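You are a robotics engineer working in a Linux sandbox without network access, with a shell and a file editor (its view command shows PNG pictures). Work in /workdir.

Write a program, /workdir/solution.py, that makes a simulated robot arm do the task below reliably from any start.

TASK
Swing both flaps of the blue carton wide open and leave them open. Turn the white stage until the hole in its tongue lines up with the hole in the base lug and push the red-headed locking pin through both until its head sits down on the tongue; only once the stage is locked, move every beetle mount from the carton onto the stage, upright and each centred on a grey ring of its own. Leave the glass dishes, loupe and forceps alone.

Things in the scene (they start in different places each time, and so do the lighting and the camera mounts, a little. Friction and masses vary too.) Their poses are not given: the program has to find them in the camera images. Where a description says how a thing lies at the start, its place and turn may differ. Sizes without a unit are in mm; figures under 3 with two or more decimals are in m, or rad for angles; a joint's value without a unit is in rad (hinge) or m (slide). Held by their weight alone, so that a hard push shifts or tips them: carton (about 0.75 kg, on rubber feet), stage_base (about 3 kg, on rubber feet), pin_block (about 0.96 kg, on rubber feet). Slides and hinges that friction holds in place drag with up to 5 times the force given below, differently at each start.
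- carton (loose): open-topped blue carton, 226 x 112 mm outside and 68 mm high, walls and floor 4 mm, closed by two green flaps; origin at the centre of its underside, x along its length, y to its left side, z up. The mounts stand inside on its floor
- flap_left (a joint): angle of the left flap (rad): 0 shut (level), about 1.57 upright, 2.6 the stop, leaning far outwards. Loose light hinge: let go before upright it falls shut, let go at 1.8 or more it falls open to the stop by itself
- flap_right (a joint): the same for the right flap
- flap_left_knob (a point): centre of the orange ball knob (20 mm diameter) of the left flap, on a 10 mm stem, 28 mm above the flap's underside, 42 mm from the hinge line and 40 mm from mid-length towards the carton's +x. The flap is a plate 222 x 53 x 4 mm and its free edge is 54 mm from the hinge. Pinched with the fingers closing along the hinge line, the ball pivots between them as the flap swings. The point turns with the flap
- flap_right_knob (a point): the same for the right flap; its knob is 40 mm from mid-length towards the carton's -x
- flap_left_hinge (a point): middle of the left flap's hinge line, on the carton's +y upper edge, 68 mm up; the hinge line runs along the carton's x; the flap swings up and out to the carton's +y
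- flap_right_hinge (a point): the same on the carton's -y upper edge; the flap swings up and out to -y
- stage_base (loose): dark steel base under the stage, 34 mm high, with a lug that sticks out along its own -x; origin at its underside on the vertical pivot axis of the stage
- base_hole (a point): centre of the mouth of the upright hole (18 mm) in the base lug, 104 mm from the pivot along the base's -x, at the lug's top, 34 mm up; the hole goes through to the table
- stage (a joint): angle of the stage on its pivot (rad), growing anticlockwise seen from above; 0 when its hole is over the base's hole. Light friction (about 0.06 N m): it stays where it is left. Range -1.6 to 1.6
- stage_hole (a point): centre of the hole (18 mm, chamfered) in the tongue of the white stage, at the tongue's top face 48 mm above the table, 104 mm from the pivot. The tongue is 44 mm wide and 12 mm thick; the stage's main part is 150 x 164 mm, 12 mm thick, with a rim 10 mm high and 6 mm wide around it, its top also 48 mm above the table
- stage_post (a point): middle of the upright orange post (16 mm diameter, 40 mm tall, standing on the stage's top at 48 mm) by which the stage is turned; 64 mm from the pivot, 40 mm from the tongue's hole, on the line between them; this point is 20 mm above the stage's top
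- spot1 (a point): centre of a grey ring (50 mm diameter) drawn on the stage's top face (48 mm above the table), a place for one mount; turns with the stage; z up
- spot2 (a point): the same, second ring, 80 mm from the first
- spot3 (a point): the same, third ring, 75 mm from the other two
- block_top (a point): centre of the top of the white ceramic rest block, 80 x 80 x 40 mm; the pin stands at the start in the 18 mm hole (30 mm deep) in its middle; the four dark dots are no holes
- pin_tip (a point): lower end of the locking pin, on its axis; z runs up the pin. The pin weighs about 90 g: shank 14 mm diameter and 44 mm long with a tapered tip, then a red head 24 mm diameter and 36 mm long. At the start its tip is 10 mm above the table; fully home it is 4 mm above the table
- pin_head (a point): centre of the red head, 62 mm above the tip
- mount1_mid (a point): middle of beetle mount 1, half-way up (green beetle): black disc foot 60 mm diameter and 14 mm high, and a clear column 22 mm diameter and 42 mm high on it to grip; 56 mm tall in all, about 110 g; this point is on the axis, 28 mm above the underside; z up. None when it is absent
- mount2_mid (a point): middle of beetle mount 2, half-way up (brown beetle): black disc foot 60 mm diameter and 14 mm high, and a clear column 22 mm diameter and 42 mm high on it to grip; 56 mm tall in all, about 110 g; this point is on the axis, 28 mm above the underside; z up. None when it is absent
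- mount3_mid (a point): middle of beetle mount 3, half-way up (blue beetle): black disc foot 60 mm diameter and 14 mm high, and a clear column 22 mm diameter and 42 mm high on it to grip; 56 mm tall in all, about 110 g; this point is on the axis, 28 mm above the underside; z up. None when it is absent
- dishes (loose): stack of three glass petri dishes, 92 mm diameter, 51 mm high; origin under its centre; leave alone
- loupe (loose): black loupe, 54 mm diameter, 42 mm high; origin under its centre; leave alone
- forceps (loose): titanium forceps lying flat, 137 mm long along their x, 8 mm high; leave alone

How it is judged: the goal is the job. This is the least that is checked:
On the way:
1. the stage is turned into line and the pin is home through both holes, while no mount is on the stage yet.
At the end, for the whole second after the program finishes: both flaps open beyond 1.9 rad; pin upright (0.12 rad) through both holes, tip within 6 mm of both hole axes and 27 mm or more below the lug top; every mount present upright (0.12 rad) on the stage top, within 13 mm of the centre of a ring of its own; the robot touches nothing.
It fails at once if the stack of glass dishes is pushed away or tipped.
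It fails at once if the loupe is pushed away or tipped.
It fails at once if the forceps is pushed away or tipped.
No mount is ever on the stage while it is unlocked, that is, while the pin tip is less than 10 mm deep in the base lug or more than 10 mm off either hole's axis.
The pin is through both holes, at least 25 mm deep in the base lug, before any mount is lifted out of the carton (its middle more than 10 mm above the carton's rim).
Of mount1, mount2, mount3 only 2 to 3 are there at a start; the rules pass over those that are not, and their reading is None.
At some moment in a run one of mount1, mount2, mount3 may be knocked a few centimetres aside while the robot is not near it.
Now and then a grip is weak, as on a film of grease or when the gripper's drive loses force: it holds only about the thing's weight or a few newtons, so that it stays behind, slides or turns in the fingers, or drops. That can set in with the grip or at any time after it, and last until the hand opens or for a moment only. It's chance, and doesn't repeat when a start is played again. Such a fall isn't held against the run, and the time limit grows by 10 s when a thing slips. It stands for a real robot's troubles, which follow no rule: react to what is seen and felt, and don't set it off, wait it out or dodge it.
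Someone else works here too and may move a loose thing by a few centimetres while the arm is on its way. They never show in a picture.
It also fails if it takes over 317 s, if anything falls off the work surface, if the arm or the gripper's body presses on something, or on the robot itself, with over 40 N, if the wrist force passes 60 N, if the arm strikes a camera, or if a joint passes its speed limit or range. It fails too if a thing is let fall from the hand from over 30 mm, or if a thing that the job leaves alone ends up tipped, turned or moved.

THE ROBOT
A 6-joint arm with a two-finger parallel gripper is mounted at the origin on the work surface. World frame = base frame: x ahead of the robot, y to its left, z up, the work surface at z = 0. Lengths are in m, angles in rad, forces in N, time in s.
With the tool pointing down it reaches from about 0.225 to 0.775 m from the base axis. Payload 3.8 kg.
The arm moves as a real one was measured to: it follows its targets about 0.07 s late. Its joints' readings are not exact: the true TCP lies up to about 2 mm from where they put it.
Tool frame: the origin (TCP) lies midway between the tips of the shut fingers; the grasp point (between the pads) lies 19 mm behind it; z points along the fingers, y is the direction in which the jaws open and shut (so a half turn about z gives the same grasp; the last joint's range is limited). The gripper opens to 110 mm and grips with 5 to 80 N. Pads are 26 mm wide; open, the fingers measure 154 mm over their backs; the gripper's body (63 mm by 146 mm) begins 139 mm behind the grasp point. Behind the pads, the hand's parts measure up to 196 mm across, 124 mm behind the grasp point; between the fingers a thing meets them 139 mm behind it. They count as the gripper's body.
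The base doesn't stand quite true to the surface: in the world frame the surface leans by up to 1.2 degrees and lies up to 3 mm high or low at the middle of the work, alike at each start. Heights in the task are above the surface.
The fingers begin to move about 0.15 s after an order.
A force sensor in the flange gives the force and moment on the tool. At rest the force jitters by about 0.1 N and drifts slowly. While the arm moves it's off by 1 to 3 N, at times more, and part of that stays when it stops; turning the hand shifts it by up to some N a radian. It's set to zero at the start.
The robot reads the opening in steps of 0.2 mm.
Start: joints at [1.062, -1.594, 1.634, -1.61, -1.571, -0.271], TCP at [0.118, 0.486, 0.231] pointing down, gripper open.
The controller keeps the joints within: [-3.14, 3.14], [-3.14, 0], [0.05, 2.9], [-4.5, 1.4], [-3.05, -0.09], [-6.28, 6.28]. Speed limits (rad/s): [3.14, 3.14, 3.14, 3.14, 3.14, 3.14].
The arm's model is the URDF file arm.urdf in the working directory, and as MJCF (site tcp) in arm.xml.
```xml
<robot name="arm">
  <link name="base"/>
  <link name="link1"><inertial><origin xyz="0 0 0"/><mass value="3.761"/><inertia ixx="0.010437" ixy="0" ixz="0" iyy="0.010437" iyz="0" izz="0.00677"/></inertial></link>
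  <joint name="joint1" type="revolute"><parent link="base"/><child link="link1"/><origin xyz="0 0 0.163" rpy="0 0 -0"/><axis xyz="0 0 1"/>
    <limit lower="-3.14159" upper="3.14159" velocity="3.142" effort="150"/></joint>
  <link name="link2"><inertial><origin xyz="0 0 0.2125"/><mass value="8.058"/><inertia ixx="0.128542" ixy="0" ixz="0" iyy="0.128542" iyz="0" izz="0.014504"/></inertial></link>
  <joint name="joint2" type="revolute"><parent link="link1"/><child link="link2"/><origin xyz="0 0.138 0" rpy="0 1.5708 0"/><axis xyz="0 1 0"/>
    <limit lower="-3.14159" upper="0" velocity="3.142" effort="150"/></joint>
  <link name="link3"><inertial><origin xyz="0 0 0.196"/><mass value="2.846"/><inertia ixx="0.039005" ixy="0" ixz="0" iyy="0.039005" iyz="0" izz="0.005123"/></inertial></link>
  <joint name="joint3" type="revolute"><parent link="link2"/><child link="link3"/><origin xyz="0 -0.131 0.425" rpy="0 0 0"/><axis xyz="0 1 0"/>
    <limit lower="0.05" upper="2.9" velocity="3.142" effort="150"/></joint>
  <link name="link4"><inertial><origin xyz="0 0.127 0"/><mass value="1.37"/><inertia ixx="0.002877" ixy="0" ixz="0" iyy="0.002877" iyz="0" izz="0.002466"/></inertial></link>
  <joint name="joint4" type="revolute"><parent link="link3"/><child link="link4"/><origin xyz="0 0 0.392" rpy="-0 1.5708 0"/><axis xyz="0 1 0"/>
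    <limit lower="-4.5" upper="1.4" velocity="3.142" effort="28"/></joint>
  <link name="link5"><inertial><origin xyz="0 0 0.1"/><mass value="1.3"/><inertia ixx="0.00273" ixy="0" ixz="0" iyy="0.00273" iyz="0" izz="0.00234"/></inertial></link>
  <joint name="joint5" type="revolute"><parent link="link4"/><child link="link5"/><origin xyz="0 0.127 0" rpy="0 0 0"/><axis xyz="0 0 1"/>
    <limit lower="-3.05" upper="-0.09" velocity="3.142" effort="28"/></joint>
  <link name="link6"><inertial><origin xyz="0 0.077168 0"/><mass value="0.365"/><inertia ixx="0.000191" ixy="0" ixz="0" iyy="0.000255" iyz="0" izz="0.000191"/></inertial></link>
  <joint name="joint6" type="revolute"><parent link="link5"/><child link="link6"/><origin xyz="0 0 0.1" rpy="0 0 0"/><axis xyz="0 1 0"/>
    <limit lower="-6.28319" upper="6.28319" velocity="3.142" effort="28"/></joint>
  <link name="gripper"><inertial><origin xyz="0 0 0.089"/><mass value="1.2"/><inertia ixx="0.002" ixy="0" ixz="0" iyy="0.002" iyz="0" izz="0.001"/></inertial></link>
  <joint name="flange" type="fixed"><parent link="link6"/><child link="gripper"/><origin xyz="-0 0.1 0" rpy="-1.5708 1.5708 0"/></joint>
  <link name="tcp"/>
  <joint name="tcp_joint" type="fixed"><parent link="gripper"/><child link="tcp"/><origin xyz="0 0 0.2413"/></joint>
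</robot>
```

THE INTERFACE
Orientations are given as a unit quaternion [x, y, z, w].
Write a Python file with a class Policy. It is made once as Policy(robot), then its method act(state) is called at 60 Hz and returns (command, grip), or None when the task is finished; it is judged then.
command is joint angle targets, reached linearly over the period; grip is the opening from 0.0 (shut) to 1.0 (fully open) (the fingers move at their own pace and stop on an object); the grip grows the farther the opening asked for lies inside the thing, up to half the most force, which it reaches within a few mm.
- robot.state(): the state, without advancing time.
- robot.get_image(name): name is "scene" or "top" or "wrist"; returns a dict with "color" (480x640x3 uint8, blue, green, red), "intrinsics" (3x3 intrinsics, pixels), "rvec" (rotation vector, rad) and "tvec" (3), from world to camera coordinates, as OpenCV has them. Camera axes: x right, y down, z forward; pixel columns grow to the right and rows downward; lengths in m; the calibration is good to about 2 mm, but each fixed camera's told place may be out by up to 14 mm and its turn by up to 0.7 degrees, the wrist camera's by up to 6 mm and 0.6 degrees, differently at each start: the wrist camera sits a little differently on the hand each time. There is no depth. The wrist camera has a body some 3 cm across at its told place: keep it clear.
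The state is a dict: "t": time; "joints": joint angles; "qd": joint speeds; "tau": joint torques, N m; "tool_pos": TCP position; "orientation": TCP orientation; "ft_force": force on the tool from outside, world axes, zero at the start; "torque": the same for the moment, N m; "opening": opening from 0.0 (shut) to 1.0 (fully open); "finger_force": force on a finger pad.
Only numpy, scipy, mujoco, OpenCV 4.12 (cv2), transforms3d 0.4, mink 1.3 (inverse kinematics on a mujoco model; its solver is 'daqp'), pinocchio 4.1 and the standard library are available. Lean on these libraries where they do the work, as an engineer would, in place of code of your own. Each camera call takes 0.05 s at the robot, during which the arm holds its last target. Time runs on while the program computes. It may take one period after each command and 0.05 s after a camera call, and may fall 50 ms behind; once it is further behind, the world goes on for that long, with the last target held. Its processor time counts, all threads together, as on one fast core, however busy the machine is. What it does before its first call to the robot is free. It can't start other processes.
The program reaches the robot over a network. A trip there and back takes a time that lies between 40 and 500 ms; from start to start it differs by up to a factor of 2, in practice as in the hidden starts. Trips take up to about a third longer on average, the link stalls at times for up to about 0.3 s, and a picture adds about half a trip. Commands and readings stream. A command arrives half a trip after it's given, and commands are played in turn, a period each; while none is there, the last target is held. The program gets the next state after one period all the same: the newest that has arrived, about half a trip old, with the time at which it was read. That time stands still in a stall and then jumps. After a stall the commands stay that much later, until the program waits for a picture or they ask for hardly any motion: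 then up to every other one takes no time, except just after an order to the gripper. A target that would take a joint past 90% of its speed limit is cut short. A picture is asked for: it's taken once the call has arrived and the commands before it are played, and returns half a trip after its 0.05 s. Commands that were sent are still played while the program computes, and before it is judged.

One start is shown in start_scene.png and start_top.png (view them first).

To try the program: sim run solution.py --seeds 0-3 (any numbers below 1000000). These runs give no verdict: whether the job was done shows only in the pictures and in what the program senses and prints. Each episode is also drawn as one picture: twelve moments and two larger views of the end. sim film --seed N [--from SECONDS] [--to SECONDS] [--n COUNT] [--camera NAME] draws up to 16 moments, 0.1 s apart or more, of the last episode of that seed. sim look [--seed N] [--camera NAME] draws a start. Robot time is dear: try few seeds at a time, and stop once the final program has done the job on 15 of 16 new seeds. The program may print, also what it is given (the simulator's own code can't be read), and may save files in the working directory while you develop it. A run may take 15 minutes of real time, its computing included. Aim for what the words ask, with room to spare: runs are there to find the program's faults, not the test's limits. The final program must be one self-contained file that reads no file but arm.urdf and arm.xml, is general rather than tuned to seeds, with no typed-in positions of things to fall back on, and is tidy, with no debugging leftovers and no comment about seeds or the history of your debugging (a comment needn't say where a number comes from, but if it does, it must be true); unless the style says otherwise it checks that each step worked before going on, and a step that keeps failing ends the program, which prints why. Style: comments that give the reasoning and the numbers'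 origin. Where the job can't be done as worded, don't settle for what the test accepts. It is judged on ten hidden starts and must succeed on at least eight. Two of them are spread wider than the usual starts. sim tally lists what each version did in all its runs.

```bash
cd /workdir; ls -la; cat arm.xml; sim --help; nproc; python3 -V
```

View /workdir/start_scene.png

View /workdir/start_top.png

```text
total 772
drwxr-xr-x  3 agent agent   4096 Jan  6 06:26 .
drwxr-xr-x 23 root  root    4096 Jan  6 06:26 ..
-rw-r--r--  1 agent agent   2853 Jan  1  1970 arm.urdf
-rw-r--r--  1 agent agent   1907 Jan  1  1970 arm.xml
drwxr-xr-x  2 agent agent   4096 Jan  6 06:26 pics
-rw-r--r--  1 agent agent 399039 Jan  1  1970 start_scene.png
-rw-r--r--  1 agent agent 365299 Jan  1  1970 start_top.png
<mujoco model="arm">
  <compiler angle="radian" eulerseq="XYZ"/>
  <worldbody>
    <body name="link1" pos="0 0 0.163" euler="0 0 -0">
      <joint name="joint1" axis="0 0 1" range="-3.14159 3.14159" armature="2.93"/>
      <inertial pos="0 0 0" mass="3.761" fullinertia="0.010437 0.010437 0.00677 0 0 0"/>
      <body name="link2" pos="0 0.138 0" euler="0 1.5708 0">
        <joint name="joint2" axis="0 1 0" range="-3.14159 0" armature="2.94"/>
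        <inertial pos="0 0 0.2125" mass="8.058" fullinertia="0.128542 0.128542 0.014504 0 0 0"/>
        <body name="link3" pos="0 -0.131 0.425" euler="0 0 0">
          <joint name="joint3" axis="0 1 0" range="0.05 2.9" armature="2.6"/>
          <inertial pos="0 0 0.196" mass="2.846" fullinertia="0.039005 0.039005 0.005123 0 0 0"/>
          <body name="link4" pos="0 0 0.392" euler="-0 1.5708 0">
            <joint name="joint4" axis="0 1 0" range="-4.5 1.4" armature="0.307"/>
            <inertial pos="0 0.127 0" mass="1.37" fullinertia="0.002877 0.002877 0.002466 0 0 0"/>
            <body name="link5" pos="0 0.127 0" euler="0 0 0">
              <joint name="joint5" axis="0 0 1" range="-3.05 -0.09" armature="0.302"/>
              <inertial pos="0 0 0.1" mass="1.3" fullinertia="0.00273 0.00273 0.00234 0 0 0"/>
              <body name="link6" pos="0 0 0.1" euler="0 0 0">
                <joint name="joint6" axis="0 1 0" range="-6.28319 6.28319" armature="0.292"/>
                <inertial pos="0 0.077168 0" mass="0.365" fullinertia="0.000191 0.000255 0.000191 0 0 0"/>
                <body name="gripper" pos="-0 0.1 0" euler="-1.5708 1.5708 0">
                  <inertial pos="0 0 0.089" mass="1.2" diaginertia="0.002 0.002 0.001"/>
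                  <site name="tcp" pos="0 0 0.2413"/>
                </body>
              </body>
            </body>
          </body>
        </body>
      </body>
    </body>
  </worldbody>
</mujoco>usage: sim [-h] {run,look,film,tally} ...

positional arguments:
  {run,look,film,tally}

options:
  -h, --help            show this help message and exit
4
Python 3.13.15
```

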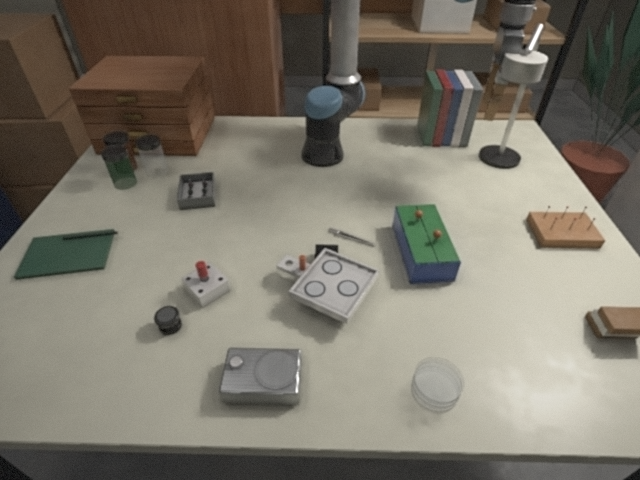

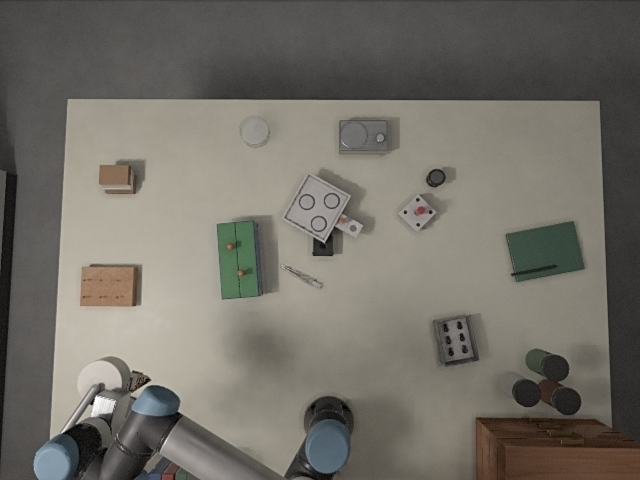

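```bash
cd /workdir; for c in run look film tally; do sim $c --help; done; ls pics; sim look --seed 1 --camera wrist; for s in 1 2 3 4 5 6; do sim look --seed $s --camera top; done; ls pics
```

```text
usage: sim run [-h] [--seeds SEEDS] [--film] program

positional arguments:
  program

options:
  -h, --help     show this help message and exit
  --seeds SEEDS
  --film
usage: sim look [-h] [--seed SEED] [--camera CAMERA]

options:
  -h, --help       show this help message and exit
  --seed SEED
  --camera CAMERA
usage: sim film [-h] [--seed SEED] [--from START] [--to STOP] [--n N]
                [--camera CAMERA]

options:
  -h, --help       show this help message and exit
  --seed SEED
  --from START
  --to STOP
  --n N
  --camera CAMERA
usage: sim tally [-h] [program]

positional arguments:
  program

options:
  -h, --help  show this help message and exit
picture: /workdir/pics/look_1.png
picture: /workdir/pics/look_2.png
picture: /workdir/pics/look_3.png
picture: /workdir/pics/look_4.png
picture: /workdir/pics/look_5.png
picture: /workdir/pics/look_6.png
picture: /workdir/pics/look_7.png
look_1.png
look_2.png
look_3.png
look_4.png
look_5.png
look_6.png
look_7.png
```

```bash
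cd /workdir; python3 -c "
import cv2,numpy as np
ims=[cv2.imread(f'pics/look_{i}.png') for i in range(2,8)]
print(ims[0].shape)
cv2.imwrite('m.png',np.vstack([np.hstack(ims[:3]),np.hstack(ims[3:])]))"
```

View /workdir/m.png

View /workdir/pics/look_1.png

```text
(480, 640, 3)
```

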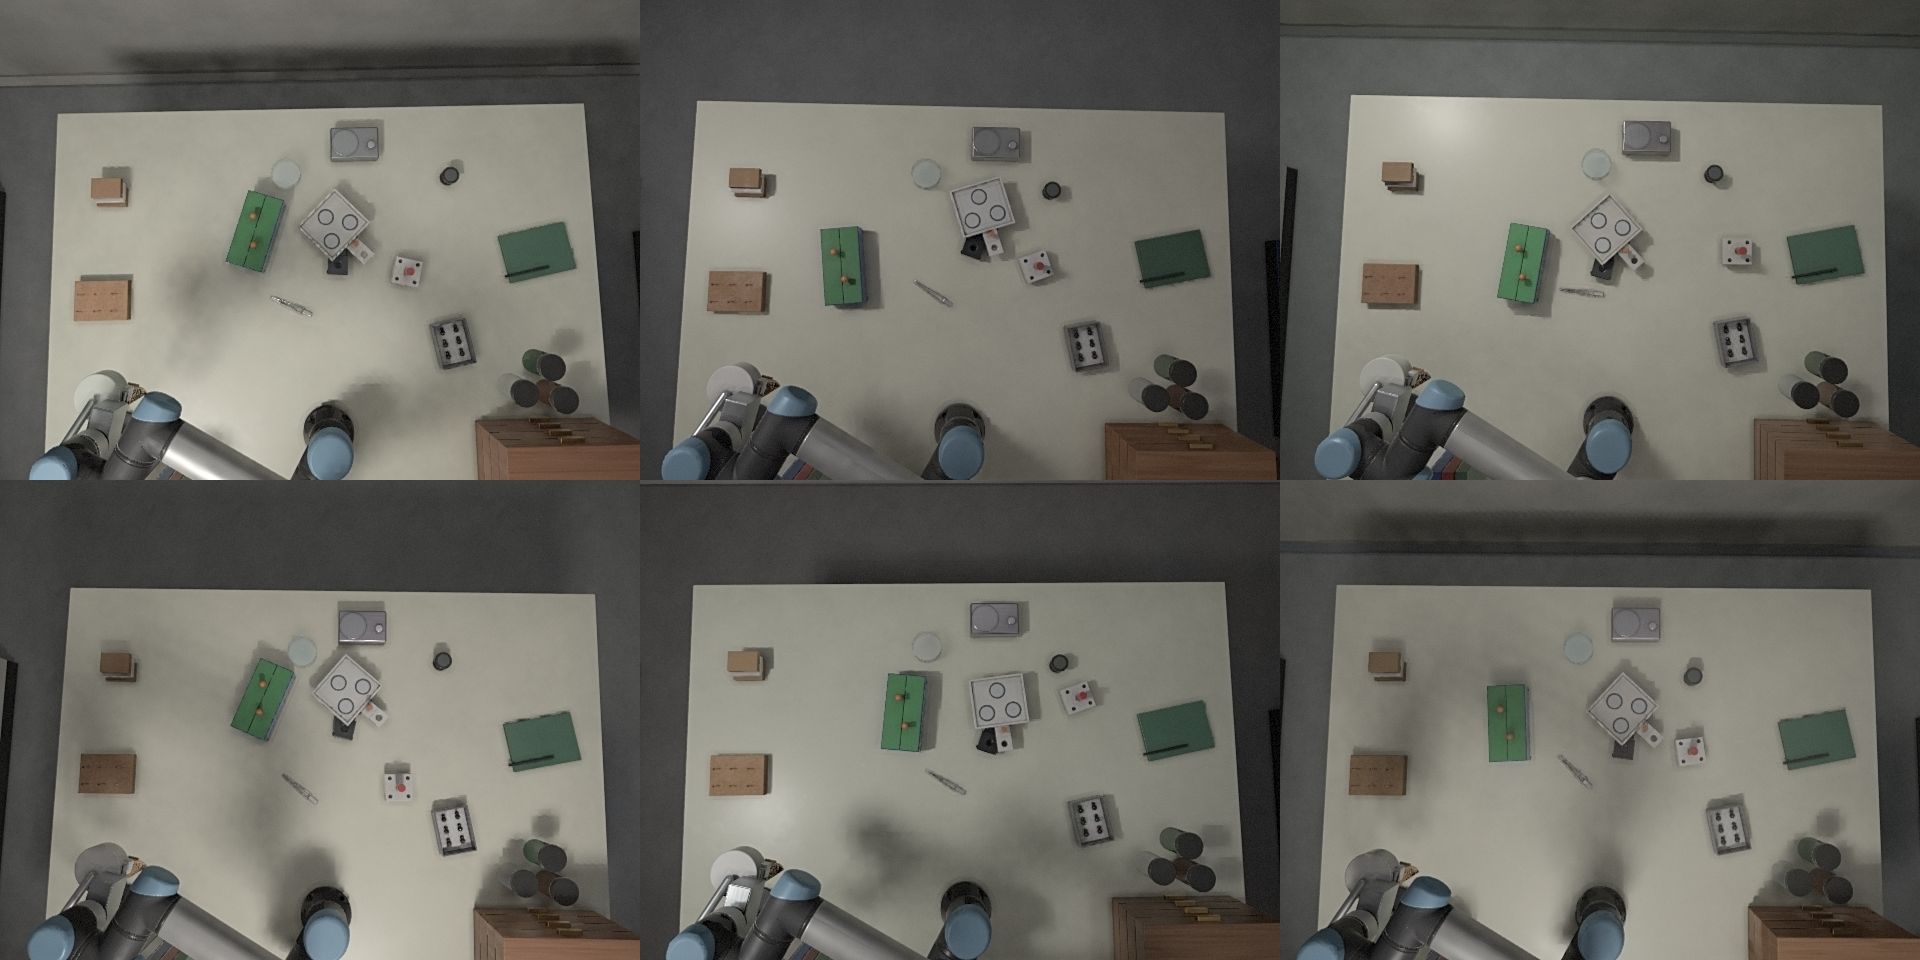

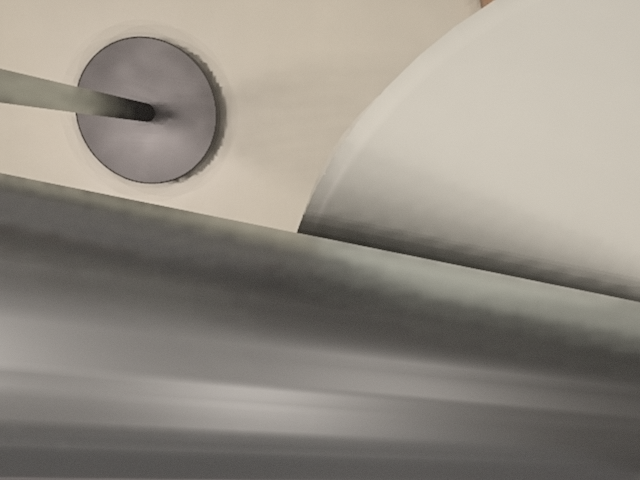

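```bash
cd /workdir; mkdir -p dev; cat > dev/p0.py <<'E'
import numpy as np, cv2, os
from scipy.spatial.transform import Rotation as Ro
class Policy:
    def __init__(s,r): s.r=r; s.n=0
    def act(s,st):
        np.set_printoptions(precision=4,suppress=True)
        print(st, os.getcwd())
        Rt=Ro.from_quat(st['orientation']).as_matrix(); print(Rt)
        for c in ['scene','top','wrist']:
            im=s.r.get_image(c); R=cv2.Rodrigues(np.array(im['rvec']))[0]; C=-R.T@np.array(im['tvec']).ravel()
            print(c,im.keys(),im['intrinsics'],C,R.T,s.r.state()['t'])
            cv2.imwrite(f'/workdir/dev/{c}0.png',im['color'])
        print(Rt.T@R.T, Rt.T@(C-st['tool_pos']))
        return None
E
sim run dev/p0.py --seeds 1; python3 -c "
import mujoco,numpy as np
m=mujoco.MjModel.from_xml_path('arm.xml');d=mujoco.MjData(m);d.qpos[:]=[1.062, -1.594, 1.634, -1.61, -1.571, -0.271];mujoco.mj_kinematics(m,d);print(d.site_xpos,d.site_xmat,d.xpos)"; ls dev pics
```

```text
seed 1: ran (1.81 s)
  peaks (forces smoothed over 0.04 s; joint_speed as a share of its limit): {'wrist_N': 0.03, 'joint_speed': 0.0}
  printed:
    {'t': 0.0, 'joints': array([ 1.0617, -1.5943,  1.6338, -1.6103, -1.5708, -0.2713]), 'qd': array([ 0.0002, -0.0001, -0.0009,  0.0002,  0.0007,  0.0009]), 'tau': array([  0.3655, -23.485 , -24.5474,  -2.8371,   0.0576,   0.025 ]), 'tool_pos': array([0.1178, 0.4859, 0.2311]), 'orientation': array([-0.6182,  0.786 , -0.    ,  0.    ]), 'ft_force': array([0., 0., 0.]), 'torque': array([0.0064, 0.0043, 0.0024]), 'finger_force': 0.0, 'opening': 0.9993846153846154} /workdir
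    [[-0.2356 -0.9719  0.    ]
     [-0.9719  0.2356  0.    ]
     [-0.     -0.     -1.    ]]
    scene dict_keys(['color', 'intrinsics', 'rvec', 'tvec']) [[415.719    0.     320.8063]
     [  0.     415.719  244.7185]
     [  0.       0.       1.    ]] [ 1.2927 -0.0083  0.7476] [[ 0.0579  0.687  -0.7244]
     [ 0.9983 -0.0352  0.0464]
     [ 0.0064 -0.7258 -0.6879]] 0.125
    top dict_keys(['color', 'intrinsics', 'rvec', 'tvec']) [[470.0598   0.     317.3482]
     [  0.     470.0598 233.6772]
     [  0.       0.       1.    ]] [0.416  0.0391 1.455 ] [[-0.0198 -0.9935  0.1123]
     [-0.9998  0.02    0.0013]
     [-0.0035 -0.1123 -0.9937]] 0.2833
    wrist dict_keys(['color', 'intrinsics', 'rvec', 'tvec']) [[440.7648   0.     323.0035]
     [  0.     440.7648 238.015 ]
     [  0.       0.       1.    ]] [0.1577 0.5469 0.4519] [[ 0.972  -0.2301 -0.0482]
     [-0.235  -0.95   -0.2056]
     [ 0.0015  0.2111 -0.9775]] 0.4667
    [[-0.0005  0.9775  0.2111]
     [-1.     -0.0002 -0.0016]
     [-0.0015 -0.2111  0.9775]] [-0.0686 -0.0244 -0.2208]
1 run
[[0.11761058 0.48579663 0.23082812]] [[-2.35564941e-01 -9.71858586e-01 -2.17185996e-04 -9.71858257e-01
   2.35565040e-01 -8.00222335e-04  8.28864375e-04  2.25696757e-05
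  -9.99999656e-01]] [[ 0.          0.          0.        ]
 [ 0.          0.          0.163     ]
 [-0.12051974  0.06722344  0.163     ]
 [-0.01091596 -0.00520039  0.58788563]
 [ 0.17988482  0.33687166  0.57220837]
 [ 0.06897172  0.39873671  0.57220837]
 [ 0.11768435  0.48606983  0.572128  ]
 [ 0.11766298  0.48598972  0.47212804]]
dev:
p0.py
scene0.png
top0.png
wrist0.png

pics:
look_1.png
look_2.png
look_3.png
look_4.png
look_5.png
look_6.png
look_7.png
```

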